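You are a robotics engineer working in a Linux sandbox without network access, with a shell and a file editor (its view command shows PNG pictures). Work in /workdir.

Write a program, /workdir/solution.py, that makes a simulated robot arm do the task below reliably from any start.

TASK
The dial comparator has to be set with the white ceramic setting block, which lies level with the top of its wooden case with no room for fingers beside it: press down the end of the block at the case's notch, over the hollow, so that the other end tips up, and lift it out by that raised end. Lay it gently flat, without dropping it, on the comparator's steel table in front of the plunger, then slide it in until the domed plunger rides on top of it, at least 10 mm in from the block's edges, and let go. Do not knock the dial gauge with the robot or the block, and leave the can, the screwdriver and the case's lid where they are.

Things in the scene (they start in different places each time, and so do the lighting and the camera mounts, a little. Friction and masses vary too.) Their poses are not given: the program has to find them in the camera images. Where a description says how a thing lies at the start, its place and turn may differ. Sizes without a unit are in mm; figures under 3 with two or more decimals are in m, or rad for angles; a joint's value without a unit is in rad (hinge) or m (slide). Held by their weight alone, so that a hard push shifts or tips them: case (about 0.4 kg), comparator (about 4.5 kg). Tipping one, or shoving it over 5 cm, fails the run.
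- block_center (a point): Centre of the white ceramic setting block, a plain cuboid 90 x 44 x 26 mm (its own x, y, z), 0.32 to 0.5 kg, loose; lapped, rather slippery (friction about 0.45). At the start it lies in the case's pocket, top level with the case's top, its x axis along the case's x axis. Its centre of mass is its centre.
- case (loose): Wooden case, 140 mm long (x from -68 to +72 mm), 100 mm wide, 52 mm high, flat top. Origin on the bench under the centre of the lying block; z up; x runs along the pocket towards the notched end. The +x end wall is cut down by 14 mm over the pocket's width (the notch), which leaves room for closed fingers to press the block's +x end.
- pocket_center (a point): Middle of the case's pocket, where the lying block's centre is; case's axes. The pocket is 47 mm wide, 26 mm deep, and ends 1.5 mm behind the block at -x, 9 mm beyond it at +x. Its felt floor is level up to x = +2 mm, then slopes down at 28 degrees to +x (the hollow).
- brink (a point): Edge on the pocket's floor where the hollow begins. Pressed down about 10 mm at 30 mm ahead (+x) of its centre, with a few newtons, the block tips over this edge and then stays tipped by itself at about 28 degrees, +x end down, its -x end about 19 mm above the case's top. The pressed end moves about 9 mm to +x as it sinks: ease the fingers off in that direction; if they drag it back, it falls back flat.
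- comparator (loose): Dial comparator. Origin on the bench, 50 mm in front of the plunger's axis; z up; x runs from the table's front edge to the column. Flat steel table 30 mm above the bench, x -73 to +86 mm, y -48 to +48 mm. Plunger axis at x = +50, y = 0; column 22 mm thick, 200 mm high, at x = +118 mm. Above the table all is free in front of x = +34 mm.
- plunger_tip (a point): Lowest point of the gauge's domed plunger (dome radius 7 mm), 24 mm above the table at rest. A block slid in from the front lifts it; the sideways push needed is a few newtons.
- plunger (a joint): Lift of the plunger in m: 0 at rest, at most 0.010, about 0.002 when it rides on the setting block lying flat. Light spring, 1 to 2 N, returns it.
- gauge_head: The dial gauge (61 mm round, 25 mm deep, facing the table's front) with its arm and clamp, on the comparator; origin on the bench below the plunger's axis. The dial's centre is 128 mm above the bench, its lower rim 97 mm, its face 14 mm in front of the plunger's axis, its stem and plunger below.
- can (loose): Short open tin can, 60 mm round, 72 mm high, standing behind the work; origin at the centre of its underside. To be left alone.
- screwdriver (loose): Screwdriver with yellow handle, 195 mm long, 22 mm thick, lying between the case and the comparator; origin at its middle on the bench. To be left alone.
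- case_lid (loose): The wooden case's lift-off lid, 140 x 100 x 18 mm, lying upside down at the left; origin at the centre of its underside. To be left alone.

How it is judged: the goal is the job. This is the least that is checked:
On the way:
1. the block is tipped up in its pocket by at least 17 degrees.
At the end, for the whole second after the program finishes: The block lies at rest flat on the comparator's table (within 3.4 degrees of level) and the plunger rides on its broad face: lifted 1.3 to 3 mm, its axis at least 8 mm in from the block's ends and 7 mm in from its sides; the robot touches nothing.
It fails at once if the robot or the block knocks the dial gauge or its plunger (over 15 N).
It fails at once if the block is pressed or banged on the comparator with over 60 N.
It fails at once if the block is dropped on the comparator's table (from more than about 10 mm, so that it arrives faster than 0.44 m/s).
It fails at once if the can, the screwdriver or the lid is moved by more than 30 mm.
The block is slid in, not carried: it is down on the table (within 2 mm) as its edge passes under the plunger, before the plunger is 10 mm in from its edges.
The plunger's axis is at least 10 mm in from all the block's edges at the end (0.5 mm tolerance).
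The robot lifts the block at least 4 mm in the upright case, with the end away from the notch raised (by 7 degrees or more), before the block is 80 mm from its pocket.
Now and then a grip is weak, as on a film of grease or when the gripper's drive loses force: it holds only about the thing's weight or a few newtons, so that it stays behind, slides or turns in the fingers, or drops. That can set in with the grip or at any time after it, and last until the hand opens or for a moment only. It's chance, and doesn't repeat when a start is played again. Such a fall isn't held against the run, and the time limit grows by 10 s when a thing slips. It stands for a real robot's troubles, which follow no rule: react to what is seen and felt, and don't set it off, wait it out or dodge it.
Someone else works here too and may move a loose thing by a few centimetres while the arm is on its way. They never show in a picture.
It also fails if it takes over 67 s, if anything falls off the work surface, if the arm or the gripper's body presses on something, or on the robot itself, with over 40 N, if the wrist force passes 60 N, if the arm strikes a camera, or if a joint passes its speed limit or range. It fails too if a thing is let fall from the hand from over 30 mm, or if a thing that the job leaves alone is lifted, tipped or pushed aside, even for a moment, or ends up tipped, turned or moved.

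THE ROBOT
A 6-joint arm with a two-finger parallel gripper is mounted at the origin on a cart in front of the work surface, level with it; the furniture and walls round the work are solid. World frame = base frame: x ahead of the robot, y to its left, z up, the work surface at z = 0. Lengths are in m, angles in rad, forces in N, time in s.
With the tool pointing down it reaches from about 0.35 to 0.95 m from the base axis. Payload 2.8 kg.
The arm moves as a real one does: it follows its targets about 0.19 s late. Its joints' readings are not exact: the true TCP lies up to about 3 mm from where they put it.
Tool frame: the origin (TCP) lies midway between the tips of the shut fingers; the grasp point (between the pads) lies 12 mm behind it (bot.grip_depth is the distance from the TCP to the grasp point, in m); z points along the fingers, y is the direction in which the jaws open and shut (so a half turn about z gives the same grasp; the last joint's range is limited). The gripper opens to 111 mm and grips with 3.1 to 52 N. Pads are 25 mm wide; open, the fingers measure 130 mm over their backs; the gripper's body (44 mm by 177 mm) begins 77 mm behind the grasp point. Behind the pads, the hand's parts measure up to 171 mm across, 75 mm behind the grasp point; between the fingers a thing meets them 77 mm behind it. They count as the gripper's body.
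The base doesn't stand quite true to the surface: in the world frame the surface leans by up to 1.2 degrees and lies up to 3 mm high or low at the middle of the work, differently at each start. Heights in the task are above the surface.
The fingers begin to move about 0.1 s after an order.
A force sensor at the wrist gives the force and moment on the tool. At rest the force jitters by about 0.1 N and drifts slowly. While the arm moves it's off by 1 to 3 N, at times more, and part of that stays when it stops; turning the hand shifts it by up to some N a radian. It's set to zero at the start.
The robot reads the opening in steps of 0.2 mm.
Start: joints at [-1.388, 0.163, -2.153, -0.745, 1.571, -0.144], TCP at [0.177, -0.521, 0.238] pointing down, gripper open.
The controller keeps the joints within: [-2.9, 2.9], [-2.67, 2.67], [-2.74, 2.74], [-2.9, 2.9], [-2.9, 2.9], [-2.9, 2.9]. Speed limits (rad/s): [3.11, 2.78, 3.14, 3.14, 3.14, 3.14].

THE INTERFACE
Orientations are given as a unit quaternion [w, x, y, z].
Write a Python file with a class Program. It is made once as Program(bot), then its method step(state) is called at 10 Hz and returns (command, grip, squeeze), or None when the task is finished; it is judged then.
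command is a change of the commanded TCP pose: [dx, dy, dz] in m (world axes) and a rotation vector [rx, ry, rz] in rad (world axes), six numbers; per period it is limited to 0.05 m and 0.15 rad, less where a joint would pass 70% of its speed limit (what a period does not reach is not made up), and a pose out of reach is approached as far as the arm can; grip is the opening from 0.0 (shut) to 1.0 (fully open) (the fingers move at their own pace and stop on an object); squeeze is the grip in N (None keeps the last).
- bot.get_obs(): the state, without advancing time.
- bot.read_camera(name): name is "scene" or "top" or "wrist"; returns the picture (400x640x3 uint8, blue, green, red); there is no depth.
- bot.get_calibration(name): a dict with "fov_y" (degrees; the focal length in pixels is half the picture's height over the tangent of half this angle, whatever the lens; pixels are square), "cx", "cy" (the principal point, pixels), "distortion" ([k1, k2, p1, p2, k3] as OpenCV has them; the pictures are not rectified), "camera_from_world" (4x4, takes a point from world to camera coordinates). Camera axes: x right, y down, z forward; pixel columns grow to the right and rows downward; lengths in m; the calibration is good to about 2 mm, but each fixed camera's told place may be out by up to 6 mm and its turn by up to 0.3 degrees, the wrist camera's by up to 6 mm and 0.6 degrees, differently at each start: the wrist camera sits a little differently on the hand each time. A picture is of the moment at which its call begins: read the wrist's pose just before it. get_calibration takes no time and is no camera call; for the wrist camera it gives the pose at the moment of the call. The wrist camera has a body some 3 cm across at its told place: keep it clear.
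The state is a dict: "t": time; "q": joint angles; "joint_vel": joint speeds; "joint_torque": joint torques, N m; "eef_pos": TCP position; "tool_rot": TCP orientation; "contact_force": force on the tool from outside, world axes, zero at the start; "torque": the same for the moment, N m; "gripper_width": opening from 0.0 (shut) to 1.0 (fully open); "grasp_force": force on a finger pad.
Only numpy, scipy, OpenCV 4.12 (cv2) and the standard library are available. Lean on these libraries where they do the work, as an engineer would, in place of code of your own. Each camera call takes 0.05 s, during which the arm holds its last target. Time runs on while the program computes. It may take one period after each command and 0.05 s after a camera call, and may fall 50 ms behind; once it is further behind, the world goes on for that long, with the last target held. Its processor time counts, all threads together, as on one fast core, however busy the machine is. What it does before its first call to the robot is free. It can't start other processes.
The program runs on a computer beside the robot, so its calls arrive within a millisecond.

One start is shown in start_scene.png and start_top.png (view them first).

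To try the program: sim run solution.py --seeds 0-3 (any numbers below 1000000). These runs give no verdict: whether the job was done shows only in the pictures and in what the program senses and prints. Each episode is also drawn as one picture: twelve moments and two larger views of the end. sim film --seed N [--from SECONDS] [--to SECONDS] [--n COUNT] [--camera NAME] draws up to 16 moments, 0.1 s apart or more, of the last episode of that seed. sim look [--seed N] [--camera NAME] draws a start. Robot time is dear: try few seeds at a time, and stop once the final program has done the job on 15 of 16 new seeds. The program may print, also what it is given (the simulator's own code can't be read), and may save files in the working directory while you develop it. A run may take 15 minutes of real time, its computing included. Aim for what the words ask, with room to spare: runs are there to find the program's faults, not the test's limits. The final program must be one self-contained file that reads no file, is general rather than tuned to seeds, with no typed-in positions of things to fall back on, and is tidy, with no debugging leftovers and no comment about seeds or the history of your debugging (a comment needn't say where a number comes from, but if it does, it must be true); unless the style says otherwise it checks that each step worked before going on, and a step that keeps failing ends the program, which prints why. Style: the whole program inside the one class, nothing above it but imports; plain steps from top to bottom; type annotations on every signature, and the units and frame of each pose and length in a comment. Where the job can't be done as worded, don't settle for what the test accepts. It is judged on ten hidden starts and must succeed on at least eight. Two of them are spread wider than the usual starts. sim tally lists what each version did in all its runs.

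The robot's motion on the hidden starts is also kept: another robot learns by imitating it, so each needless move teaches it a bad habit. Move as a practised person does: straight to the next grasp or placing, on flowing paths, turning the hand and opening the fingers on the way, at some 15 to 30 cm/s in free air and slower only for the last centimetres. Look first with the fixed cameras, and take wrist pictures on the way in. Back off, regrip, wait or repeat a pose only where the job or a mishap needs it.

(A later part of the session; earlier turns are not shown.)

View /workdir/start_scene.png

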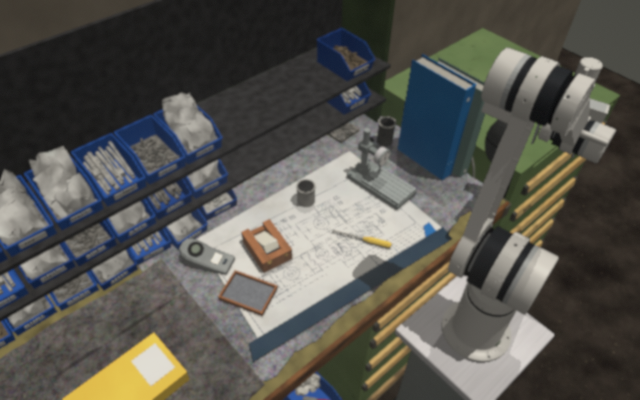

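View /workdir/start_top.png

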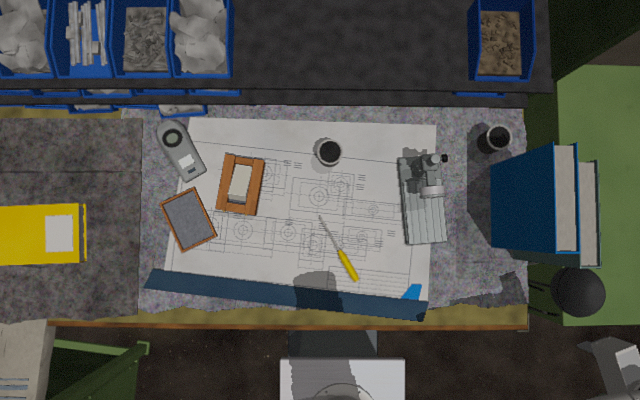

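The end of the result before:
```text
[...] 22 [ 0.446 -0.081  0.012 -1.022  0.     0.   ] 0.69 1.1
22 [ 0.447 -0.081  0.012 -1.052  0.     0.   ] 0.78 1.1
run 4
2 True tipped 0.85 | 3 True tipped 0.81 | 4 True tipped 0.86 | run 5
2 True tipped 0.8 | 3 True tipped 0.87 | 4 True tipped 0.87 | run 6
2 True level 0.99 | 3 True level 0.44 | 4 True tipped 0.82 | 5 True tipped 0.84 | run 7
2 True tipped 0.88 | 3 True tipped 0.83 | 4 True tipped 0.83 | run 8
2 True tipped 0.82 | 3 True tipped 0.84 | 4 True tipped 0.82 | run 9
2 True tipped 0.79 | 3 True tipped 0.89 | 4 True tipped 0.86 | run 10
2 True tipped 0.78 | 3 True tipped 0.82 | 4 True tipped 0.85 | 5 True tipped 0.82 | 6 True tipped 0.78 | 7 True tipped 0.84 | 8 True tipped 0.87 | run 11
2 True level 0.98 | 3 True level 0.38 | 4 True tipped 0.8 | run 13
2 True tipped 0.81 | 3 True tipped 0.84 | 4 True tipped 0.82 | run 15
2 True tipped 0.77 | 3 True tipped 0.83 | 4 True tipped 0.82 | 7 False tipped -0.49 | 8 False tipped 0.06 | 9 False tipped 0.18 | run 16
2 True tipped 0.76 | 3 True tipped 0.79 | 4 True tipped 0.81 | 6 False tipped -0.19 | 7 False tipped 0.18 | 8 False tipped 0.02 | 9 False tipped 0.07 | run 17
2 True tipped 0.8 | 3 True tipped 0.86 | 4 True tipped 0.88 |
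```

```bash
cd /workdir && cat -n solution.py | sed -n 1,420p
```

```bash
cd /workdir && cat -n solution.py | sed -n 420,900p
```

```text
     1	import collections
     2	import functools
     3	import itertools
     4	from collections.abc import Callable, Iterator, Sequence
     5	from typing import Any
     6	
     7	import cv2
     8	import numpy as np
     9	from scipy.interpolate import CubicHermiteSpline, PchipInterpolator
    10	from scipy.spatial.transform import Rotation
    11	
    12	class Program:
    13	    """Takes the setting block out of its case and slides it under the comparator's plunger.
    14	
    15	    Lengths are in m, angles in rad and forces in N unless a comment says mm. A pose is
    16	    [x, y, z, yaw, pitch, roll] in the world frame unless a comment names another frame; a positive
    17	    pitch lowers the +x end. The hand frame lies at the TCP with z up the fingers and x towards the
    18	    wrist camera, so a hand with a negative pitch leans back. The block's nose is its free (+x) end.
    19	    """
    20	
    21	    Order = tuple[np.ndarray, float, float]  # pose change, opening (0 to 1), squeeze
    22	    View = tuple[np.ndarray, np.ndarray]  # undistorted picture, 3x4 matrix from world points to pixels
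    23	
    24	    class Mishap(Exception):
    25	        """A step did not work, and another attempt may; the message says how."""
    26	
    27	    class Stop(Exception):
    28	        """The job cannot go on; the message says why."""
    29	
    30	    PERIOD = 0.1  # s
    31	    ATTEMPTS = 6
    32	    LAST_ATTEMPT = 54.0  # s; no attempt begins later
    33	
    34	    FULL_OPENING = 0.111  # between the pads
    35	    GRASP_OPENING = 0.070
    36	    FIRM, SLIDING, LOOSE = 52.0, 11.0, 8.0  # squeezes: to carry, to push, to let the block swivel
    37	    PINCH = np.array([0.0, 0.0, 0.008])  # hand frame: the point about which the held block swivels
    38	    LEAN = np.radians(15)  # of the hand, back from the gauge, where the arm's reach allows it
    39	    BOW = np.radians(3)  # the most that the hand may lean towards the gauge
    40	    CLEAR_OF_START = np.array([0.32, -0.27, 0.24, -0.6, 0, 0])  # hand pose in free air at the bench's front
    41	
    42	    BLOCK_HALF = np.array([0.045, 0.022, 0.013])  # block frame
    43	    NOSE = np.array([0.045, 0.0, -0.013])  # block frame: lower edge of the free end
    44	    CASE_TOP = 0.052  # case frame, z
    45	    IN_POCKET = {"level": np.array([0, 0, 0.039, 0, 0, 0]),  # block poses in the case frame
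    46	                 "tipped": np.array([0.007, 0, 0.038, 0, np.radians(28), 0])}
    47	    RAISED_END = np.array([-0.021, 0, 0.0555, 0, 0, 0])  # hand pose in the case frame, tips just off the wood
    48	    TABLE_TOP = 0.030  # comparator frame, z
    49	    HOVER = 0.05  # of the nose over the table on arrival: a block that swings down still clears it
    50	    GROOVE_PITCH = 0.018  # between the five dark lines along the table
    51	    PLUNGER = np.array([0.050, 0.0, 0.056])  # comparator frame: tip of the plunger on the block
    52	    UNDER_PLUNGER = np.array([0.029, 0, 0.043, 0, 0, 0])  # block pose in the comparator frame, 24 mm in
    53	
    54	    def __init__(self, bot: Any) -> None:
    55	        self.bot = bot
    56	        self.state: dict[str, Any] = {}
    57	        self.lifts: collections.deque[float] = collections.deque(maxlen=8)  # the latest upward forces on the hand
    58	        self.orders = self._job()
    59	        self.target = np.zeros(6)  # planned hand pose
    60	        self.sent = np.zeros(6)  # commanded hand pose: the planned one, kept within reach
    61	        self.velocity = np.zeros(6)  # of the planned pose, per s
    62	        self.opening, self.squeeze = self.FULL_OPENING, self.FIRM
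    63	        self.mount_error = np.zeros(3)  # hand frame: true minus told place of the wrist camera
    64	        self.case = np.zeros(6)  # pose
    65	        self.comparator = np.zeros(6)  # pose
    66	        self.binder = -np.inf  # world y of the face of the tall blue binder on the right, once seen
    67	        self.block = np.zeros(6)  # pose when last seen
    68	        self.lie = "level"  # "level" or "tipped" in the pocket, flat on the "table", on its "side", or "astray"
    69	        self.free_side = 1  # which way a block on its side may be pushed over: +1 to its left, -1 to its right
    70	        self.held: np.ndarray | None = None  # block pose in the hand frame while it is gripped
    71	
    72	    def step(self, state: dict[str, Any]) -> Order | None:
    73	        self.state = state
    74	        self.lifts.append(self._force()[2])
    75	        return next(self.orders, None)
    76	
    77	    # ---------------------------------------------------------------- the job
    78	
    79	    def _job(self) -> Iterator[Order]:
    80	        self.target = self.sent = self._hand()
    81	        try:
    82	            self._survey()
    83	            for attempt in range(self.ATTEMPTS):
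    84	                try:
    85	                    yield from self._look_for_block() if attempt else self._approach()
    86	                    if self.lie == "level":
    87	                        yield from self._tip_up()
    88	                    if self.lie == "side":
    89	                        yield from self._topple()
    90	                    yield from self._grasp()
    91	                    if self.lie != "table":
    92	                        yield from self._carry()
    93	                        yield from self._lay_down()
    94	                    yield from self._slide_in()
    95	                    yield from self._let_go()
    96	                    self._check_result()
    97	                    return
    98	                except self.Mishap as mishap:
    99	                    print(f"At {self.state['t']:.1f} s: {mishap}.")
   100	                if self.state["t"] > self.LAST_ATTEMPT:
   101	                    raise self.Stop("there is no time for another attempt")
   102	            raise self.Stop(f"{self.ATTEMPTS} attempts have failed")
   103	        except self.Stop as reason:
   104	            print(f"Stopped: {reason}.")
   105	
   106	    def _survey(self) -> None:
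   107	        """Finds the things from above and checks how the wrist camera is mounted."""
   108	        view = self._view("top")
   109	        self.case, case_quality = self._find_case(view, None)
   110	        self.comparator, comparator_quality = self._find_comparator(view, None)
   111	        if case_quality < 0.2 or comparator_quality < 0.4:
   112	            raise self.Stop("the top camera does not show both the case and the comparator")
   113	        self.block = self._compose(self.case, self.IN_POCKET["level"])
   114	        self._look_at_binder(view, 0.010)
   115	        self._calibrate_wrist()
   116	
   117	    def _approach(self) -> Iterator[Order]:
   118	        """Comes in high above the case and looks how the block lies."""
   119	        above = self._clear_of_binder(self._compose(self.case, [-0.035, 0, 0.19, 0, 0, 0]))
   120	        self.opening = self.GRASP_OPENING
   121	        yield from self._drive(self.CLEAR_OF_START, 0.30, above, 0.30)
   122	        yield from self._drive(above, 0.30, self._grasp_pose(0.04), 0.15)
   123	        self._look_at_block()
   124	
   125	    def _tip_up(self) -> Iterator[Order]:
   126	        """Presses the level block's end at the notch with shut fingers, easing off towards the notch."""
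   127	        def fingers_at(x: float, height: float) -> np.ndarray:
   128	            """Hand pose that puts the tips' rear edge at x (case frame), that high over the case's top."""
   129	            edge = self._compose(self.case, [x, 0, self.CASE_TOP + height, 0, pitch, 0])
   130	            pose = self._clear_of_binder(self._compose(edge, [0.011, 0, 0, 0, 0, 0]), 0.005)
   131	            pose[5] = -(self._clear_of_binder(pose, 0.022) - pose)[1] / 0.088  # the hand's body is 88 mm up
   132	            return pose
   133	
   134	        pitch = self._leaning(self._compose(self.case, [0.035, 0, 0.08, 0, 0, 0]))
   135	        self.opening = 0.0
   136	        yield from self._drive(fingers_at(0.015, 0.06), 0.15, fingers_at(0.026, 0.006), 0.08)
   137	        self._look_at_block()
   138	        if self.lie == "level":
   139	            yield from self._drive(fingers_at(0.026, 0.006), 0.08, fingers_at(0.031, -0.012), 0.03)
   140	            yield from self._drive(fingers_at(0.031, -0.012), 0.03, stop=self._pushed_back(12.0))
   141	            yield from self._drive(fingers_at(0.036, 0.020), 0.07, self._grasp_pose(0.04), 0.10)
   142	        self.opening = self.GRASP_OPENING
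   143	        yield from self._drive(self._grasp_pose(0.04), 0.10, self._grasp_pose(0.0), 0.06)
   144	        self._look_at_block()
   145	        if self.lie != "tipped":
   146	            raise self.Mishap("the block did not stay tipped up")
   147	
   148	    def _grasp(self) -> Iterator[Order]:
   149	        """Lowers the open fingers round the block's near end and shuts them on its sides."""
   150	        for _ in range(3):
   151	            hover = self._grasp_pose(0.04)
   152	            self.opening = self.GRASP_OPENING + 2 * min(abs(self._relative(hover, self.block)[1]), 0.02)
   153	            if np.linalg.norm((hover - self.target)[:3]) > 0.006:
   154	                yield from self._drive(hover, 0.15, self._grasp_pose(0.0), 0.06)
   155	                self._look_at_block()
   156	            if np.linalg.norm((self._grasp_pose(0.04) - hover)[:2]) < 0.008:
   157	                break
   158	        if self.lie == "level":
   159	            raise self.Mishap("the block lies level again")
   160	
   161	        touched = self._pushed_back(5.0)
   162	        yield from self._drive(self._grasp_pose(0.0), 0.025 if self.lie == "astray" else 0.06, stop=touched)
   163	        yield from self._wait(0.2, stop=touched)
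   164	        if touched():
   165	            if self._hand()[2] > self._grasp_pose(0.007)[2]:
   166	                raise self.Mishap("the fingers met something on the way down")
   167	            yield self._order(np.r_[self.target[:2], self._hand()[2] + 0.003, self.target[3:]])
   168	        if self.lie == "tipped":
   169	            self._look_at_block()
   170	            if np.linalg.norm((self._grasp_pose(0.0) - self.target)[:2]) > 0.007:
   171	                raise self.Mishap("the block is not between the fingers")
   172	
   173	        self.opening = 0.0
   174	        self.squeeze = self.SLIDING if self.lie == "table" else self.FIRM
   175	        yield from self._wait(0.3)
   176	        yield from self._wait(0.7, stop=lambda: self.state["grasp_force"] > 0.6 * self.squeeze and self._width() < 0.046)
   177	        if abs(self._width() - 2 * self.BLOCK_HALF[1]) > 0.005:
   178	            raise self.Mishap(f"the fingers shut to {1000 * self._width():.0f} mm, not on the block's sides")
   179	        self.held = self._relative(self._hand(), self.block) * [1, 0, 1, 0, 1, 0]
   180	
   181	    def _carry(self) -> Iterator[Order]:
   182	        """Lifts the block clear and brings it round the front of the gauge to just above the table."""
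   183	        lifted = self._compose(self.target * [1, 1, 1, 1, 0, 0], [-0.002, 0, 0.062, 0, self.target[4], 0])
   184	        yield from self._drive(lifted, 0.13, self._beside_table(lifted), 0.25)
   185	        self._look_at_load(self._hand(), self._view("wrist"))
   186	        yield from self._drive(self._beside_table(lifted), 0.25, self._laying_pose(self.HOVER), 0.18)
   187	        seen = self._look_at_both(0.06)
   188	        for _ in range(3):
   189	            hover = self._laying_pose(self.HOVER)
   190	            yield from self._drive(hover, 0.18, self._laying_pose(0.005), 0.08)
   191	            seen = self._look_at_both(0.06) or seen
   192	            if np.linalg.norm((self._laying_pose(self.HOVER) - hover)[:3]) < 0.012:
   193	                break
   194	        if not seen:
   195	            raise self.Stop("the wrist camera does not show the comparator")
   196	
   197	    def _lay_down(self) -> Iterator[Order]:
   198	        """Touches the table with the block's nose, then eases the grip and lets the block swivel flat."""
   199	        def lying() -> bool:
   200	            return pressed() and self.state["grasp_force"] < 2 * self.LOOSE
   201	
   202	        nose_down, pressed = self._pushed_back(4.5), self._pushed_back(8.0)
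   203	        yield from self._drive(self._laying_pose(0.005), 0.08, self._laying_pose(-0.015), 0.03, stop=nose_down)
   204	        self._look_at_both(0.006)
   205	        flat, deep = self._laying_pose(0.005, 0.0), self._laying_pose(-0.006, 0.0)
   206	        if self._laying_pose(-0.008)[2] > flat[2]:
   207	            yield from self._drive(self._laying_pose(-0.008), 0.03, flat, 0.03, stop=nose_down)
   208	        if not nose_down():
   209	            yield from self._drive(self._laying_pose(-0.016), 0.015, stop=nose_down)
   210	        if not nose_down():
   211	            raise self.Mishap("the block did not meet the table")
   212	
   213	        self.squeeze = self.LOOSE
   214	        for slant in np.arange(1.2, 0.3, -0.2):  # a steeply hanging block swivels about its nose
   215	            if self._laying_pose(0.004, slant)[2] < self.target[2]:
   216	                yield from self._drive(self._laying_pose(0.0, slant), 0.05, self._laying_pose(0.0, slant - 0.2), 0.05)
   217	        if self.target[2] > flat[2] + 0.002:
   218	            yield from self._drive(flat, 0.03, deep, 0.012, stop=lying)
   219	        yield from self._drive(deep, 0.012, stop=lying)
   220	        self.target[2] = max(self.target[2], self._hand()[2] - 0.002)
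   221	        self.held = self._swivelled(-self.target[4] - self.held[4], 0.0)
   222	        self._look_at_load(self._hand(), self._view("wrist"))
   223	        if abs(self.held[4] + self.target[4]) > 0.2:
   224	            raise self.Mishap("the block does not lie flat on the table")
   225	        self.lie = "table"
   226	
   227	    def _slide_in(self) -> Iterator[Order]:
   228	        """Pushes the block along the table until the plunger is well on it, with a light load on the table."""
   229	        self.squeeze = self.SLIDING
   230	        start = self.target.copy()
   231	        goal = self._clear_of_binder(self._hand_for(self._compose(self.comparator, self.UNDER_PLUNGER), start[4]), 0.006)
   232	        travel = (goal - start) * [1, 1, 0, 1, 0, 0]
   233	        sidestep = travel - np.r_[self._ahead() * (travel[:3] @ self._ahead()), 0, 0, 0]
   234	        steps = max(6, round(max(np.linalg.norm(travel[:2]) / 0.04, abs(travel[3]) / 0.3) / self.PERIOD))
   235	        shares = CubicHermiteSpline([0, 1], [0, 1], [0.5, 0])(np.linspace(0, 1, steps + 1))
   236	        height = start[2]
   237	        for share in np.r_[shares[1:], 1, 1]:
   238	            load = self._force()[2]  # beyond the block's weight
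   239	            height += np.clip(0.0001 * (load - np.clip(load, 5.0, 18.0)), -0.0004, 0.0004)
   240	            pose = start + share * (travel - sidestep) + min(1.0, 2 * share) * sidestep
   241	            yield self._order(np.r_[pose[:2], max(height, start[2] - 0.004), pose[3:]])
   242	            if -self._force() @ self._ahead() > 10.0 + 0.5 * max(load, self._force()[2], 0.0):
   243	                raise self.Mishap("the block is stuck on the table")
   244	
   245	    def _let_go(self) -> Iterator[Order]:
   246	        """Opens the fingers and draws the hand up and back."""
   247	        self.held, self.opening = None, self.GRASP_OPENING
   248	        yield from self._wait(0.2)
   249	        yield from self._drive(self.target + np.r_[-0.05 * self._ahead() + [0, 0, 0.06], 0, 0, 0], 0.14)
   250	        yield from self._wait(0.1)
   251	
   252	    def _check_result(self) -> None:
   253	        """Looks whether the needle has moved and the plunger stands well inside the block's top face."""
   254	        view = self._view("wrist")
   255	        self._look_at_comparator(view, 0.006)
   256	        needle = self._read_needle(view)
   257	        if needle is not None and not 20 < needle < 130:
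   258	            raise self.Mishap(f"the needle stands at {needle:.0f} degrees, so the plunger is not on the block")
   259	        self._look_on_table(view, 0.06 if needle is None else 0.028)
   260	        plunger = self._relative(self.block, self._compose(self.comparator, [*self.PLUNGER, 0, 0, 0]))
   261	        margin = min(self.BLOCK_HALF[:2] - abs(plunger[:2]))
   262	        if margin < 0.0125:
   263	            raise self.Mishap(f"the plunger is only {1000 * margin:.0f} mm in from the block's edge")
   264	        reading = "is not legible" if needle is None else f"has turned by {needle:.0f} degrees"
   265	        print(f"Done: the plunger is {1000 * margin:.0f} mm in from the block's edges; the needle {reading}.")
   266	
   267	    def _look_for_block(self) -> Iterator[Order]:
   268	        """After a mishap: frees the hand, rises behind where the block was last and finds how it lies now."""
   269	        def lookout(back: float, left: float, height: float) -> np.ndarray:
   270	            """Hand pose at that height above the bench, offset from the block and never over the gauge."""
   271	            spot = self._relative(self.comparator, np.r_[self.block[:2], height, yaw, 0, 0])
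   272	            spot[0] = min(spot[0], -0.02) if abs(spot[1]) < 0.14 else spot[0]
   273	            pose = self._compose(self._compose(self.comparator, spot), [-back, left, 0, 0, 0, 0])
   274	            return self._clear_of_binder(np.r_[pose[:4], min(self._leaning(pose), 0.0), 0])
   275	
   276	        fallen = self.held is not None and self._width() < 0.036
   277	        in_place = self.lie == "table" or np.linalg.norm((self.block - self.case)[:2]) < 0.04
   278	        self.target, self.velocity = self._hand(), np.zeros(6)
   279	        yaw = np.clip(self.target[3], -0.8, 0.8)
   280	        if fallen and not in_place:  # its nose swings back as it falls
   281	            self.block = self._compose(self.target * [1, 1, 0, 1, 0, 0], [-0.025, 0, 0, 0, 0, 0])
   282	        self.held, self.opening = None, self.GRASP_OPENING
   283	        if not fallen:
   284	            yield from self._wait(0.2)
   285	        first = lookout(0.04, 0.0, 0.13) if in_place else lookout(0.075, 0.04, 0.17)
   286	        if self.target[2] < 0.09:
   287	            yield from self._drive(np.r_[self.target[:2], 0.10, self.target[3:]], 0.12, first, 0.2)
   288	        yield from self._drive(first, 0.2)
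   289	        yield from self._wait(0.1)
   290	        views = [self._without_hand(self._hand(), self._view("wrist"))]
   291	        self._look_at_comparator(views[0], 0.06)
   292	        if self.lie == "table":
   293	            self._look_on_table(views[0], 0.06)
   294	        elif not self._look_in_case(views[0]):
   295	            yield from self._drive(lookout(0.09, -0.05, 0.19), 0.2)
   296	            yield from self._wait(0.2)
   297	            views.append(self._without_hand(self._hand(), self._view("wrist")))
   298	            self._look_astray(views)
   299	
   300	    def _topple(self) -> Iterator[Order]:
   301	        """Pushes over a block that has fallen on its narrow side, and looks how it lies then."""
   302	        def beside(offset: float, height: float) -> np.ndarray:
   303	            """Hand pose that far to the block's left and that high above its centre."""
   304	            return self._compose(self.block * [1, 1, 1, 1, 0, 0], [0, offset, height, 0, 0, 0])
   305	
   306	        self.opening = 0.0
   307	        side = self.free_side
   308	        yield from self._drive(beside(-0.030 * side, 0.06), 0.2, beside(-0.030 * side, 0.014), 0.04)
   309	        touched = self._pushed_back(5.0)
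   310	        yield from self._drive(beside(-0.030 * side, 0.014), 0.04, stop=touched)
   311	        if touched():
   312	            raise self.Mishap("there is no room for the fingers beside the block")
   313	        yield from self._drive(beside(0.010 * side, 0.014), 0.04, beside(0.015 * side, 0.05), 0.1)
   314	        self.block = beside(0.035 * side, -0.009)
   315	        yield from self._look_for_block()
   316	        if self.lie == "side":
   317	            raise self.Mishap("the block still lies on its side")
   318	
   319	    # ---------------------------------------------------------------- where the hand goes
   320	
   321	    def _grasp_pose(self, height: float) -> np.ndarray:
   322	        """Hand pose for the grip on the block, raised by `height`. Beside the binder the fingers draw the block over."""
   323	        if self.lie in self.IN_POCKET:
   324	            pose = self._compose(self.case, self.RAISED_END)
   325	        else:
   326	            pose = self._compose(self.block, [-0.028, 0, 0, 0, 0, 0]) * [1, 1, 1, 1, 0, 0]
   327	            pose[4] = 0.0 if self.block[4] > 0.4 else self._leaning(pose)
   328	        return self._clear_of_binder(pose + [0, 0, height, 0, 0, 0], 0.026)
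   329	
   330	    def _laying_pose(self, height: float, slant: float | None = None) -> np.ndarray:
   331	        """Hand pose that holds the block's nose `height` over its place on the table, in front of the plunger.
   332	
   333	        `slant` is the block's pitch after swivelling in the fingers; by default it has not swivelled.
   334	        """
   335	        nose_first = min(0.1 - self.held[4], self.BOW)
   336	        pitch = max(self._leaning(self._compose(self.comparator, [-0.055, 0, 0.08, 0, 0, 0])), nose_first)
   337	        slant = self.held[4] + pitch if slant is None else slant
   338	        x = 0.028 - 0.03 * np.sin(slant) - 0.4 * max(height, 0.0)  # comparator frame
   339	        nose = self._compose(self.comparator, [x, 0, self.TABLE_TOP + height, 0, slant, 0])
   340	        return self._clear_of_binder(self._hand_for(self._compose(nose, [*-self.NOSE, 0, 0, 0]), pitch), 0.006)
   341	
   342	    def _beside_table(self, start: np.ndarray) -> np.ndarray:
   343	        """Hand pose on the way from `start` from which the block can come in sideways in front of the gauge."""
   344	        first, last = self._relative(self.comparator, start), self._relative(self.comparator, self._laying_pose(self.HOVER))
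   345	        share = max(0.5, 1 - 0.12 / max(abs(first[1]), 1e-3))
   346	        via = first + share * (last - first)
   347	        via[0] = min(via[0], last[0] + 0.01)
   348	        via[2] = max(first[2] + 0.005, last[2] + 0.01)
   349	        return self._compose(self.comparator, via)
   350	
   351	    def _hand_for(self, block: np.ndarray, pitch: float) -> np.ndarray:
   352	        """Hand pose of the given pitch that pinches the block at pose `block` where it is pinched now."""
   353	        pinch = self._compose(block, self._relative(self.held, [*self.PINCH, 0, 0, 0]))
   354	        return self._compose(np.r_[pinch[:3], block[3], pitch, 0], [*-self.PINCH, 0, 0, 0])
   355	
   356	    def _swivelled(self, turn: float, sag: float) -> np.ndarray:
   357	        """The held block's pose in the hand frame once it has swivelled nose down by `turn` and slid out by `sag`."""
   358	        return self._compose([*(self.PINCH - [0, 0, sag]), 0, turn, 0], self.held - [*self.PINCH, 0, 0, 0])
   359	
   360	    def _clear_of_binder(self, pose: np.ndarray, most: float = 0.1) -> np.ndarray:
   361	        """The hand pose shifted left, by `most` at most, until the hand's body is 15 mm from the binder."""
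   362	        corners = np.array(list(itertools.product((-0.022, 0.022), (-0.089, 0.089), (0.088, 0.16), [1])))  # hand frame
   363	        rightmost = (corners @ self._frames(pose)[1]).min()
   364	        return pose + [0, np.clip(self.binder + 0.015 - rightmost, 0.0, most), 0, 0, 0, 0]
   365	
   366	    def _leaning(self, pose: np.ndarray) -> float:
   367	        """The lowest pitch between -LEAN and BOW that does not cramp the arm at this hand pose."""
   368	        for pitch in np.linspace(-self.LEAN, self.BOW, 10):
   369	            if self._elbow_room(np.r_[pose[:4], pitch, 0]) > 0.008:
   370	                break
   371	        return float(pitch)
   372	
   373	    def _elbow_room(self, pose: np.ndarray) -> float:
   374	        """How much nearer the first wrist joint may come to the shoulder before the elbow is at its limit."""
   375	        shoulder_height, side_offset, wrist_link, hand_length, folded = 0.297, 0.079, 0.219, 0.232, 0.170
   376	        up = self._frames(pose)[:3, 2]
   377	        wrist = pose[:3] + hand_length * up
   378	        radius = np.hypot(*wrist[:2])
   379	        heading = np.arctan2(wrist[1], wrist[0]) - np.arcsin(side_offset / radius)
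   380	        lean = np.arctan2(-up[:2] @ [np.cos(heading), np.sin(heading)], up[2])
   381	        reach = np.sqrt(radius ** 2 - side_offset ** 2) - wrist_link * np.cos(lean)
   382	        rise = wrist[2] - wrist_link * np.sin(lean) - shoulder_height
   383	        return float(np.hypot(reach, max(rise, 0.0)) - folded)
   384	
   385	    def _ahead(self) -> np.ndarray:
   386	        """World direction of the comparator's x axis."""
   387	        return self._frames(self.comparator)[:3, 0]
   388	
   389	    # ---------------------------------------------------------------- moving and feeling
   390	
   391	    def _drive(self, goal: np.ndarray, speed: float, then: np.ndarray | None = None, then_speed: float = 0.1,
   392	               stop: Callable[[], bool] = bool) -> Iterator[Order]:
   393	        """Moves the hand smoothly to `goal` at a mean `speed` (m/s), or until `stop` holds.
   394	
   395	        With `then`, the pose that comes next, it passes through the goal without halting.
   396	        """
   397	        def duration(start: np.ndarray, end: np.ndarray, pace: float) -> float:
   398	            """Seconds for a leg, in whole periods; the hand turns at 0.8 rad/s on average at most."""
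   399	            seconds = max(np.linalg.norm((end - start)[:3]) / pace, np.linalg.norm((end - start)[3:]) / 0.8)
   400	            return max(2, round(seconds / self.PERIOD)) * self.PERIOD
   401	
   402	        from_rest = np.linalg.norm(self.velocity[:3]) < 0.2 * speed
   403	        seconds = duration(self.target, goal, speed / 1.25 if from_rest else speed)
   404	        passing = np.zeros(6)
   405	        if then is not None:
   406	            times = np.cumsum([0, seconds, duration(goal, then, then_speed)])
   407	            passing = PchipInterpolator(times, [self.target, goal, then])(seconds, 1)
   408	        path = CubicHermiteSpline([0, seconds], [self.target, goal], [self.velocity, passing])
   409	        for time in np.arange(self.PERIOD, seconds + 0.01, self.PERIOD):
   410	            if stop():
   411	                return
   412	            yield self._order(path(time))
   413	            self.velocity = path(time, 1)
   414	
   415	    def _wait(self, seconds: float, stop: Callable[[], bool] = bool) -> Iterator[Order]:
   416	        for _ in range(round(seconds / self.PERIOD)):
   417	            if stop():
   418	                return
   419	            yield self._order(self.target)
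   420
```

```text
   420	
   421	    def _order(self, pose: np.ndarray) -> Order:
   422	        """The command for the next hand pose, which is pushed outwards if it is too near the base."""
   423	        if self.held is not None:
   424	            if self._width() < 0.036:
   425	                raise self.Mishap("the block has slipped out of the fingers")
   426	            self.block = self._compose(self._hand(), self.held)
   427	        reachable = np.array(pose)
   428	        while self._elbow_room(reachable) < 0:
   429	            reachable[:2] *= 1.001
   430	        before, after = (Rotation.from_euler("ZYX", p[3:]) for p in (self.sent, reachable))
   431	        change = np.r_[(reachable - self.sent)[:3], (after * before.inv()).as_rotvec()]
   432	        self.target, self.sent, self.velocity = np.array(pose), reachable, np.zeros(6)
   433	        return change, self.opening / self.FULL_OPENING, self.squeeze
   434	
   435	    def _hand(self) -> np.ndarray:
   436	        """The measured hand pose."""
   437	        state = self.bot.get_obs()
   438	        turn = Rotation.from_quat(state["tool_rot"], scalar_first=True) * Rotation.from_rotvec([np.pi, 0, 0])
   439	        return np.r_[state["eef_pos"], turn.as_euler("ZYX")]
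   440	
   441	    def _width(self) -> float:
   442	        return self.state["gripper_width"] * self.FULL_OPENING
   443	
   444	    def _force(self) -> np.ndarray:
   445	        """Force on the hand, world axes."""
   446	        return np.asarray(self.state["contact_force"])
   447	
   448	    def _pushed_back(self, newtons: float) -> Callable[[], bool]:
   449	        """A test of whether the upward force on the hand has grown by that much over its present level."""
   450	        before = np.median(self.lifts)
   451	        return lambda: self._force()[2] - before > newtons
   452	
   453	    # ---------------------------------------------------------------- looking
   454	
   455	    def _look_at_block(self) -> None:
   456	        """Updates the pose of the lying block from a wrist picture."""
   457	        view = self._without_hand(self._hand(), self._view("wrist"))
   458	        if self.lie in self.IN_POCKET:
   459	            if not self._look_in_case(view):
   460	                raise self.Mishap("the wrist camera does not show the block in its case")
   461	        elif self.lie == "table":
   462	            self._look_on_table(view, 0.005)
   463	        else:
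   464	            shifts = np.array(list(itertools.product(*[np.arange(-0.008, 0.009, 0.004)] * 2, [0], [0], [0], [0])))
   465	            block, quality = self._fit_block(self._block_score(self._without_gauge(view)), self.block + shifts, (1, 1, 0, 1, 0, 0))
   466	            if quality < 0.35:
   467	                raise self.Mishap("the block is not where it seemed to be")
   468	            self.block = block
   469	
   470	    def _look_on_table(self, view: View, shortfall: float) -> None:
   471	        """Updates the pose of the block on the table, which may have stayed up to `shortfall` behind the fingers."""
   472	        last = self._relative(self.comparator, self.block) * [1, 1, 0, 1, 0, 0] + self.UNDER_PLUNGER * [0, 0, 1, 0, 0, 0]
   473	        shifts = np.arange(-0.004, shortfall, 0.002)
   474	        starts = np.array([self._compose(self.comparator, last - [shift, 0, 0, 0, 0, 0]) for shift in shifts])
   475	        self.block, _ = self._fit_block(self._block_score(self._without_gauge(view)), starts, (1, 1, 0, 1, 0, 0), -2 * abs(shifts))
   476	
   477	    def _look_in_case(self, view: View) -> bool:
   478	        """Updates the case's pose; if the block is in the pocket, notes how it lies and returns True."""
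   479	        case, quality = self._find_case(view, self.case)
   480	        if quality < 0.2:
   481	            return False
   482	        self.case = case
   483	        self._look_at_binder(view, 0.0)
   484	        poses = np.array([self._compose(case, pose) for pose in self.IN_POCKET.values()])
   485	        ends = np.concatenate([self._edge((45, -17, 13), (45, 17, 13), (-2, 0, 0), 8),  # block frame, mm
   486	                               self._edge((-45, -17, 13), (-45, 17, 13), (2, 0, 0), 4)])
   487	        scores = np.tanh(self._contrast(np.log(view[0][..., 0] + 10), view[1], poses, ends) / 0.4).mean(1)
   488	        if scores.max() < 0.2 or self._block_score(view)(poses, 0.003).max() < 0.3:
   489	            return False
   490	        self.lie, self.block = list(self.IN_POCKET)[scores.argmax()], poses[scores.argmax()]
   491	        return True
   492	
   493	    def _look_at_binder(self, view: View, doubt: float) -> None:
   494	        """Notes where a broad blue thing rises from the bench right of the work, taking it to be `doubt` nearer."""
   495	        xs, ys = np.arange(0.42, 0.70, 0.01), np.arange(-0.20, -0.45, -0.001)
   496	        bench = np.array([[x, y, self.case[2]] for y in ys for x in xs])
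   497	        blue, _, red = self._sample(view[0], view[1], np.zeros((1, 6)), bench).reshape(len(ys), len(xs), 3).transpose(2, 0, 1)
   498	        counts = (blue > 1.8 * red + 8).sum(1)
   499	        first = np.argmax(counts >= 6)
   500	        if counts[first] >= 6 and np.isfinite(blue[max(first - 5, 0)]).sum() >= 12:
   501	            self.binder = ys[first] + doubt
   502	
   503	    def _look_at_both(self, reach: float) -> bool:
   504	        """Updates the held block and, by up to `reach`, the comparator; False if the latter does not show clearly."""
   505	        hand = self._hand()
   506	        view = self._view("wrist")
   507	        self._look_at_load(hand, view)
   508	        self._look_at_binder(view, 0.0)
   509	        corners = np.array(list(itertools.product((-1, 1), repeat=3))) * (self.BLOCK_HALF + 0.002)
   510	        return self._look_at_comparator(self._blanked(view, self._compose(hand, self.held), corners), reach)
   511	
   512	    def _look_at_comparator(self, view: View, reach: float) -> bool:
   513	        """Updates the comparator's pose by up to `reach`; False if it does not show clearly."""
   514	        pose, quality = self._find_comparator(view, self.comparator, reach)
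   515	        clear = quality > (0.55 if np.linalg.norm((pose - self.comparator)[:2]) < 0.015 else 0.75)
   516	        if clear:
   517	            self.comparator = pose
   518	        return clear
   519	
   520	    def _look_at_load(self, hand: np.ndarray, view: View) -> None:
   521	        """Updates the block's pose in the hand if it has clearly slid or swivelled; `hand` is the pose at the picture."""
   522	        picture, projection = self._without_gauge(view)
   523	        score = self._block_score((picture, projection @ self._frames(hand)))
   524	        turns = np.arange(-0.1, 1.8, 0.06) - self.held[4]
   525	        starts = np.array([self._swivelled(turn, sag) for turn in turns for sag in (-0.004, 0.0, 0.004, 0.008)])
   526	        rough = functools.partial(score, gap=0.002)
   527	        held, quality = self._climb(rough, starts[rough(starts).argmax()], (0.002, 0, 0.002, 0, 0.03, 0), 2)
   528	        if quality > max(0.5, rough(self.held[None])[0] + 0.18):
   529	            self.held = held
   530	
   531	    def _without_hand(self, hand: np.ndarray, view: View) -> View:
   532	        """The wrist view with the fingers and the hand's body blanked out; `hand` is the pose at the picture."""
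   533	        for side in (-1, 1):
   534	            face = side * self._width() / 2
   535	            finger = [[x, face + side * y, z] for x in (-0.013, 0.013) for y, z in ((0, 0), (0.008, 0), (0, 0.08), (0.02, 0.08))]
   536	            view = self._blanked(view, hand, np.array(finger))
   537	        return self._blanked(view, hand, np.array(list(itertools.product((-0.05, 0.016), (-0.12, 0.12), (0.075, 0.11)))))
   538	
   539	    def _without_gauge(self, view: View) -> View:
   540	        """The view with the dial blanked out."""
   541	        turns = np.linspace(0, 2 * np.pi, 16, endpoint=False)
   542	        rims = np.array([[x, 0.031 * np.sin(turn), 0.128 + 0.031 * np.cos(turn)] for x in (0.035, 0.062) for turn in turns])
   543	        return self._blanked(view, self.comparator, rims)
   544	
   545	    def _blanked(self, view: View, pose: np.ndarray, points: np.ndarray) -> View:
   546	        """The view with NaN over the convex hull of the points (model frame) of a model at that pose."""
   547	        pixels = np.dstack(self._project(view[1], pose[None], points))[0].clip(-4000, 4000)
   548	        return cv2.fillConvexPoly(view[0].copy(), cv2.convexHull(np.int32(pixels)), (np.nan,) * 3), view[1]
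   549	
   550	    def _look_astray(self, views: Sequence[View]) -> None:
   551	        """Finds the fallen block, names its axes so that its nose points down or ahead, and notes how it lies."""
   552	        block, quality = self._fit_fallen(views, self._resting_poses())
   553	        if quality < 0.5:
   554	            self.lie, self.block = "astray", np.r_[block[:3], 0, 0, 0]  # the next look is centred on the best guess
   555	            raise self.Mishap("the block is not clearly to be seen")
   556	        length, width = self._frames(block)[:3, :2].T  # world directions of its x and y axes
   557	        if abs(width[2]) > 0.7:
   558	            self.lie, self.block = "side", np.r_[block[:3], np.arctan(length[1] / length[0]), 0, np.pi / 2]
   559	            self.free_side = min((-1, 1), key=lambda side: self._clutter(views, side))
   560	            return
   561	        yaw = np.arctan(-width[0] / width[1])
   562	        pitch = np.arctan(-length[2] / (length[:2] @ [np.cos(yaw), np.sin(yaw)]))
   563	        if pitch < -1.0:
   564	            pitch += np.pi
   565	        elif pitch < -0.15 and abs(yaw) > 0.9:  # it is the far end that is raised, and the hand can get round to it
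   566	            yaw, pitch = yaw - np.copysign(np.pi, yaw), -pitch
   567	        self.block = np.r_[block[:3], yaw, pitch, 0]
   568	        place = self._relative(self.comparator, self.block)
   569	        on_table = abs(place[2] - self.UNDER_PLUNGER[2]) < 0.008 and abs(place[1]) < 0.04 and abs(pitch) < 0.1
   570	        self.lie = "table" if on_table and abs(place[3]) < 0.6 else "astray"
   571	
   572	    def _clutter(self, views: Sequence[View], side: int) -> float:
   573	        """How much lies in the way of toppling the block to its left (+1) or right (-1): coloured things, the comparator."""
   574	        landing = [[x, side * y, -0.015] for x in np.linspace(-0.05, 0.05, 11) for y in np.linspace(0.03, 0.07, 9)]
   575	        upright = self.block * [1, 1, 1, 1, 0, 0]
   576	        colours = np.concatenate([self._sample(*view, upright[None], np.array(landing))[0] for view in views])
   577	        x, y = self._relative(self.comparator, self._compose(upright, [0, 0.05 * side, 0, 0, 0, 0]))[:2]
   578	        in_comparator = abs(y) < 0.08 and -0.12 < x < 0.19
   579	        return float(np.mean(colours.max(1) > 1.6 * colours.min(1)) + 0.1 * in_comparator + 0.01 * abs(y))
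   580	
   581	    def _resting_poses(self) -> np.ndarray:
   582	        """Poses in which the block may have come to rest near where it was last."""
   583	        offsets = np.arange(-0.108, 0.109, 0.006)
   584	        spots = np.array([[*(self.block[:2] + offset), 0, 1] for offset in itertools.product(offsets, offsets)])
   585	        for pose, x_range, half_width, top in ((self.case, (-0.068, 0.072), 0.05, self.CASE_TOP),
   586	                                               (self.comparator, (-0.076, 0.146), 0.052, self.TABLE_TOP)):
   587	            x, y = (spots @ np.linalg.inv(self._frames(pose)).T)[:, :2].T
   588	            spots[(x > x_range[0]) & (x < x_range[1]) & (abs(y) < half_width), 2] = top
   589	        spots[:, 2] += (self.case[2] + self.comparator[2]) / 2
   590	        stances = ((self.BLOCK_HALF[2], 0, 0), (self.BLOCK_HALF[1], 0, np.pi / 2), (self.BLOCK_HALF[0], 1.56, 0))
   591	        return np.concatenate([np.c_[spots[:, :2], spots[:, 2] + half, np.tile([yaw, pitch, roll], (len(spots), 1))]
   592	                               for half, pitch, roll in stances for yaw in np.radians(np.arange(-90, 90, 12))])
   593	
   594	    def _view(self, name: str) -> View:
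   595	        hand = self._frames(self._hand())
   596	        lens = self.bot.get_calibration(name)
   597	        picture = self.bot.read_camera(name)
   598	        height, width = picture.shape[:2]
   599	        focal = height / 2 / np.tan(np.radians(lens["fov_y"]) / 2)
   600	        matrix = np.array([[focal, 0, lens["cx"]], [0, focal, lens["cy"]], [0, 0, 1]])
   601	        maps = cv2.initUndistortRectifyMap(matrix, np.array(lens["distortion"]), None, matrix, (width, height), cv2.CV_16SC2)
   602	        shift = np.eye(4)
   603	        if name == "wrist":
   604	            shift[:3, 3] = -hand[:3, :3] @ self.mount_error
   605	        return cv2.remap(picture, *maps, cv2.INTER_CUBIC).astype(np.float32), matrix @ (lens["camera_from_world"] @ shift)[:3]
   606	
   607	    # ---------------------------------------------------------------- fitting models to pictures
   608	
   609	    def _calibrate_wrist(self) -> None:
   610	        """Measures the wrist camera's true place from where the open fingers' green pads appear."""
   611	        hand = self._frames(self._hand())
   612	        picture, projection = self._view("wrist")
   613	        blue, green, red = cv2.split(cv2.GaussianBlur(picture, (0, 0), 1.0))
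   614	        greenness = np.clip((green - np.maximum(red, blue)) / (green + 10), -0.02, 0.09)
   615	        offset = np.zeros(6)
   616	        for gap in (5.0, 2.5, 1.2):  # mm, like the pads' outline in the hand frame below
   617	            edges = []
   618	            for side in (-1, 1):
   619	                face, back = side * 500 * self._width(), side * (500 * self._width() + 3)
   620	                edges += [self._edge((-9, face, 3), (9, face, 3), (0, side * gap, 0), 10),
   621	                          self._edge((-11, face, 6), (-11.5, face, 33), (gap, 0, 0), 10),
   622	                          self._edge((11, back, 6), (11.5, back, 45), (-gap, 0, 0), 10),
   623	                          self._edge((0, back, 48), (9, back, 48), (0, -side * gap, 0), 5)]
   624	            pairs = np.concatenate(edges)
   625	            offset, quality = self._climb(lambda poses: self._contrast(greenness, projection @ hand, poses, pairs).mean(1),
   626	                                          offset, [gap / 2000] * 3 + [0] * 3)
   627	        if quality > 0.03 and np.linalg.norm(offset) < 0.012:
   628	            self.mount_error = -offset[:3]
   629	
   630	    def _find_case(self, view: View, guess: np.ndarray | None) -> tuple[np.ndarray, float]:
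   631	        """The case's pose and the quality of the fit (0 to 1), near `guess` or anywhere on the bench."""
   632	        def rim(x: np.ndarray, y: np.ndarray) -> np.ndarray:
   633	            """Weights for wood at (x, y) in the case frame."""
< truncated lines 215-270 >
...       groups.append(shifted(start, along, self.GROOVE_PITCH * np.arange(-2, 3)))
   690	        if guess is not None:  # start from the guess, and from the dial, which leaves the turn open
   691	            groups.append(shifted(guess, np.arange(-0.004, 0.005, 0.002), np.arange(-0.004, 0.005, 0.001), (-0.02, 0, 0.02)))
   692	            poses = shifted(guess, along, along)
   693	            dial = poses[shown("dial", poses, 0.4).mean(1).argmax()]
   694	            groups.append(shifted(dial, [0.0], np.arange(-0.004, 0.005, 0.001), np.arange(-3 * reach, 3 * reach, 0.012)))
   695	        return max((self._climb(score, poses[score(poses).argmax()], steps) for poses in groups), key=lambda fit: fit[1])
   696	
   697	    def _comparator_marks(self, gap: float) -> dict[str, np.ndarray]:
   698	        """Pairs of a lighter and a darker point in the comparator frame; `gap` and the figures below are in mm."""
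   699	        rows = 1000 * self.GROOVE_PITCH * np.arange(-2, 3)
   700	        ring = np.array([[0, np.sin(turn), np.cos(turn)] for turn in np.linspace(-np.pi, np.pi, 24, endpoint=False)])
   701	        upper, lower = ring[ring[:, 2] > 0.4], ring[ring[:, 2] < -0.4]
   702	        dial = [(30.5 * upper + (40, 0, 0), 27 * upper + (36, 0, 0)),  # bezel and face
   703	                (30 * lower + (35, 0, 0), 24 * lower + (38, 0, 0)),  # table and face
   704	                (28 * upper + (59, 0, 0), 29 * upper + (64, 0, 0)),  # body and what is behind it
   705	                (9 * ring[::3] + (35.5, 0, 0), ring[::3] + (35.5, 0, 0))]  # face and hub
   706	        return {"grooves": np.concatenate([self._edge((-70, y + side, 30), (82, y + side, 30), (0, side, 0), 14)
   707	                                           for side in (-gap / 2, gap / 2) for y in rows]),
   708	                "outline": np.concatenate([self._edge((-73.5, -42, 30), (-73.5, 42, 30), (0.75 * gap, 0, 0), 12),
   709	                                           self._edge((86, -44, 30), (86, 44, 30), (-gap, 0, 0), 12),
   710	                                           self._edge((-66, -48, 30), (82, -48, 30), (0, gap, 0), 10),
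   711	                                           self._edge((-66, 48, 30), (82, 48, 30), (0, -gap, 0), 10)]),
   712	                "knob": (np.stack([14 * ring[::2, ::-1], 4 * ring[::2, ::-1]], axis=1) + (118, -39, 128)) / 1000,
   713	                "dial": (np.concatenate([np.stack(pair, axis=1) for pair in dial]) + (0, 0, 128)) / 1000}
   714	
   715	    def _read_needle(self, view: View) -> float | None:
   716	        """Degrees (-180 to 180) by which the needle has turned anticlockwise from rest; None if it is not legible."""
   717	        eye = self._relative(self.comparator, [*self._eye(view[1]), 0, 0, 0])
   718	        if np.arctan2(0.035 - eye[0], eye[2] - 0.128) < 0.2:  # the dial's face is seen edge-on
   719	            return None
   720	        turns = np.radians(np.arange(-180, 180, 3))
   721	        points = np.array([[x, radius * np.sin(turn), 0.128 + radius * np.cos(turn)]  # comparator frame
   722	                           for x in (0.035, 0.036, 0.037) for turn in turns for radius in np.linspace(0.004, 0.018, 8)])
   723	        shade = self._sample(np.log(view[0].mean(2) + 10), view[1], self.comparator[None], points).reshape(3, len(turns), -1)
   724	        darkness = np.quantile(np.median(shade) - shade, 0.25, axis=2).max(0)
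   725	        return float(np.degrees(turns[darkness.argmax()])) if darkness.max() > 0.2 else None
   726	
   727	    def _fit_fallen(self, views: Sequence[View], starts: np.ndarray) -> tuple[np.ndarray, float]:
   728	        """The block pose near one of `starts` and its quality; it rests on a face unless it is clearly propped up."""
   729	        scores = [self._block_score(self._without_gauge(view)) for view in views]
   730	
   731	        def score(poses: np.ndarray, gap: float) -> np.ndarray:
   732	            return np.mean([in_view(poses, gap) for in_view in scores], axis=0)
   733	
   734	        rough = np.concatenate([scores[-1](batch, 0.0035) for batch in np.array_split(starts, len(starts) // 2000 + 1)])
   735	        between = np.array(list(itertools.product((-0.002, 0, 0.002), (-0.002, 0, 0.002), [0], (-0.07, 0, 0.07), [0], [0])))
   736	        likely = (starts[np.argsort(-rough)[:300], None] + between).reshape(-1, 6)
   737	        block, quality = self._fit_block(score, likely, (1, 1, 0, 1, 0, 0))
   738	        propped, propped_quality = self._fit_block(score, block[None], (1, 1, 1, 1, 1, 1))
   739	        return (propped, propped_quality) if propped_quality > quality + 0.08 else (block, quality)
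   740	
   741	    def _fit_block(self, score: Callable[[np.ndarray, float], np.ndarray], starts: np.ndarray, free: Sequence[int],
   742	                   favour: np.ndarray | float = 0.0) -> tuple[np.ndarray, float]:
   743	        """The block pose that scores best near one of `starts`, and that score.
   744	
   745	        Only the `free` coordinates change; `favour` counts in the choice among the starts.
   746	        """
   747	        rough, fine = (functools.partial(score, gap=gap) for gap in (0.003, 0.0018))
   748	        scores = favour + np.concatenate([rough(batch) for batch in np.array_split(starts, len(starts) // 2000 + 1)])
   749	        steps = np.array([0.002, 0.002, 0.002, 0.04, 0.04, 0.06]) * free
   750	        best = starts[np.argsort(-scores)[:1 + len(starts) // 1000]]
   751	        return max((self._climb(fine, self._climb(rough, start, steps, 1)[0], steps / 2, 2) for start in best), key=lambda fit: fit[1])
   752	
   753	    def _block_score(self, view: View) -> Callable[[np.ndarray, float], np.ndarray]:
   754	        """A score (at most 1) for block poses.
   755	
   756	        The block can be as white as the paper, so what counts is that the look of the picture changes
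   757	        steadily across each edge, that this change stops at the corners (a shadow's runs on), and that
   758	        no lines or wood show within the outline.
   759	        """
   760	        picture, projection = view
   761	        blue, green, red = cv2.split(cv2.log(cv2.GaussianBlur(picture, (0, 0), 0.8) + 5))
   762	        known = np.nan_to_num(green)
   763	        lines = np.tanh((cv2.medianBlur(known, 5) - known - 0.005).clip(0) / 0.01)
   764	        marks = cv2.dilate(lines, np.ones((3, 3))) + np.clip((red - blue - 0.25) / 0.1, 0, 1)
   765	        look = cv2.merge([green / 0.06, ((red + green) / 2 - blue) / 0.02, (green - red) / 0.02, 4.5 * cv2.blur(lines, (3, 3))])
   766	        eye = np.append(self._eye(projection), 1)
   767	
   768	        # Block frame: each edge lies between two faces, given by their normals.
   769	        first, second = np.array([(i * a, j * b) for a, b in itertools.combinations(np.eye(3), 2)
   770	                                  for i in (-1, 1) for j in (-1, 1)]).transpose(1, 0, 2)
   771	        along = np.cross(first, second)
   772	        halves = abs(along) @ self.BLOCK_HALF
   773	        places = np.c_[np.outer(halves, np.linspace(-0.8, 0.8, 6)), -halves - 0.008, halves + 0.008]  # the last two: past the corners
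   774	        edges = (((first + second) * self.BLOCK_HALF)[:, None] + places[..., None] * along[:, None]).reshape(-1, 3)
   775	        outwards = np.repeat(first + second, 8, axis=0) / np.sqrt(2)
   776	        inside = np.array(list(itertools.product(np.linspace(-0.9, 0.9, 8), (-0.78, -0.4, 0, 0.4, 0.78), (-0.5, 0.5))))
   777	
   778	        def score(poses: np.ndarray, gap: float) -> np.ndarray:
   779	            """Compares points that lie `gap` inside and outside the edges."""
   780	            eyes = (np.linalg.inv(self._frames(poses)) @ eye)[:, :3]
   781	            shown = [eyes @ normals.T > abs(normals) @ self.BLOCK_HALF for normals in (first, second)]
   782	            weights = ((shown[0] ^ shown[1]) + 0.3 * (shown[0] & shown[1])) * np.sqrt(halves)
   783	            inner, outer = (self._sample(look, projection, poses, edges + shift * outwards) for shift in (-gap, gap))
   784	            change = (inner - outer).reshape(len(poses), 12, 8, 4)
   785	            change /= np.sqrt(1 + np.einsum("...i,...i", change, change))[..., None]
   786	            hidden = np.isnan(change[..., 0])
   787	            change[hidden] = 0.0
   788	            across, beyond = (np.einsum("ijkl->ijl", part) / part.shape[2] for part in np.split(change, [6], axis=2))
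   789	            steady = np.sqrt(np.einsum("...i,...i", across, across)) - 0.4 * np.einsum("...i,...i", across, beyond).clip(0)
   790	            marked = np.nan_to_num(self._sample(marks, projection, poses, inside * self.BLOCK_HALF), nan=0.1).mean(1)
   791	            return ((steady + 0.4 * hidden[..., :6].mean(2)) * weights).sum(1) / weights.sum(1) - 1.5 * marked
   792	
   793	        return score
   794	
   795	    @staticmethod
   796	    def _sweep(feature: np.ndarray, projection: np.ndarray, weights: Callable[[np.ndarray, np.ndarray], np.ndarray],
   797	               top: float, guess: np.ndarray | None, yaw_step: float, cell: float) -> np.ndarray:
   798	        """Matches a flat pattern that lies `top` above a thing's origin: the best pose for each yaw, best first."""
   799	        middle, reach, turn = np.array([0.56, 0, 0, 0]), np.array([0.22, 0.42]), 1.2  # the whole work area
   800	        if guess is not None:
   801	            middle, reach, turn = guess, np.array([0.07, 0.07]), 0.32
   802	        margin = round(0.09 / cell)
   803	        half = np.round(reach / cell).astype(int) + margin
   804	        corner = middle[:2] - half * cell
   805	        plane = np.array([[cell, 0, corner[0]], [0, cell, corner[1]], [0, 0, middle[2] + top], [0, 0, 1]])
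   806	        plan = cv2.warpPerspective(feature, projection @ plane, tuple(2 * half + 1), flags=cv2.WARP_INVERSE_MAP | cv2.INTER_LINEAR)
   807	        x, y = np.meshgrid(*[np.arange(-margin, margin + 1) * cell] * 2)
   808	        found = []
   809	        for yaw in middle[3] + yaw_step * np.arange(-round(turn / yaw_step), round(turn / yaw_step) + 1):
   810	            pattern = weights(np.cos(yaw) * x + np.sin(yaw) * y, np.cos(yaw) * y - np.sin(yaw) * x).astype(np.float32)
   811	            _, peak, _, place = cv2.minMaxLoc(cv2.matchTemplate(plan, pattern, cv2.TM_CCORR))
   812	            found.append([peak, *(corner + (np.array(place) + margin) * cell), middle[2], yaw, 0, 0])
   813	        return np.array(sorted(found, reverse=True))[:, 1:]
   814	
   815	    @staticmethod
   816	    def _climb(score: Callable[[np.ndarray], np.ndarray], start: np.ndarray, steps: Sequence[float],
   817	               rounds: int = 3) -> tuple[np.ndarray, float]:
   818	        """Pattern search from the pose `start`, halving the steps each round: the best pose and its score."""
   819	        moves = np.array(list(itertools.product(*[(0, -step, step) if step else (0,) for step in steps])))
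   820	        best = start
   821	        for size in 0.5 ** np.arange(rounds):
   822	            for _ in range(6):
   823	                scores = score(best + size * moves)
   824	                best = best + size * moves[scores.argmax()]
   825	                if scores.argmax() == 0:
   826	                    break
   827	        return best, float(scores.max())
   828	
   829	    @staticmethod
   830	    def _edge(start: Sequence[float], end: Sequence[float], offset: Sequence[float], count: int) -> np.ndarray:
   831	        """Pairs of points (m) at plus and minus `offset` from the line between `start` and `end` (all in mm)."""
   832	        line = np.linspace(start, end, count)
   833	        return np.stack([line + offset, line - offset], axis=1) / 1000
   834	
   835	    def _contrast(self, feature: np.ndarray, projection: np.ndarray, poses: np.ndarray, pairs: np.ndarray) -> np.ndarray:
   836	        """For each pose and pair of model points, the feature at the first less that at the second; 0 if unseen."""
   837	        values = self._sample(feature, projection, poses, pairs.reshape(-1, 3))
   838	        return np.nan_to_num(values[:, ::2] - values[:, 1::2])
   839	
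   840	    def _sample(self, feature: np.ndarray, projection: np.ndarray, poses: np.ndarray, points: np.ndarray) -> np.ndarray:
   841	        """The feature image at each model point for each pose; NaN outside the picture."""
   842	        return cv2.remap(feature, *self._project(projection, poses, points), cv2.INTER_LINEAR, borderValue=(np.nan,) * 4)
   843	
   844	    def _project(self, projection: np.ndarray, poses: np.ndarray, points: np.ndarray) -> tuple[np.ndarray, np.ndarray]:
   845	        """Pixel columns and rows of the points (model frame) for each pose of the model."""
   846	        matrices = (projection @ self._frames(poses)).astype(np.float32).reshape(-1, 4)
   847	        pixels = (matrices @ np.c_[points, np.ones(len(points))].T.astype(np.float32)).reshape(len(poses), 3, -1)
   848	        depth = np.maximum(pixels[:, 2], 1e-3)
   849	        return pixels[:, 0] / depth, pixels[:, 1] / depth
   850	
   851	    @staticmethod
   852	    def _eye(projection: np.ndarray) -> np.ndarray:
   853	        """The camera's place in the frame that the projection maps from."""
   854	        return -np.linalg.solve(projection[:, :3], projection[:, 3])
   855	
   856	    # ---------------------------------------------------------------- poses
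   857	
   858	    @staticmethod
   859	    def _frames(poses: Sequence[float] | np.ndarray) -> np.ndarray:
   860	        """The 4x4 matrix of a pose, or of each of several."""
   861	        poses = np.asarray(poses, float)
   862	        frames = np.tile(np.eye(4), poses.shape[:-1] + (1, 1))
   863	        frames[..., :3, :3] = Rotation.from_euler("ZYX", poses[..., 3:]).as_matrix()
   864	        frames[..., :3, 3] = poses[..., :3]
   865	        return frames
   866	
   867	    @staticmethod
   868	    def _pose(frame: np.ndarray) -> np.ndarray:
   869	        """The pose of a 4x4 matrix, with the roll within a quarter turn, so that the pitch may pass the vertical."""
   870	        yaw, pitch, roll = Rotation.from_matrix(frame[:3, :3]).as_euler("ZYX")
   871	        if abs(roll) > np.pi / 2:
   872	            yaw, pitch, roll = (angle - np.copysign(np.pi, angle) for angle in (yaw, -pitch, roll))
   873	        return np.r_[frame[:3, 3], yaw, pitch, roll]
   874	
   875	    def _compose(self, base: Sequence[float] | np.ndarray, local: Sequence[float] | np.ndarray) -> np.ndarray:
   876	        """The pose that is `local` in the frame of the pose `base`."""
   877	        return self._pose(self._frames(base) @ self._frames(local))
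   878	
   879	    def _relative(self, base: Sequence[float] | np.ndarray, pose: Sequence[float] | np.ndarray) -> np.ndarray:
   880	        """`pose` in the frame of the pose `base`."""
   881	        return self._pose(np.linalg.inv(self._frames(base)) @ self._frames(pose))
```

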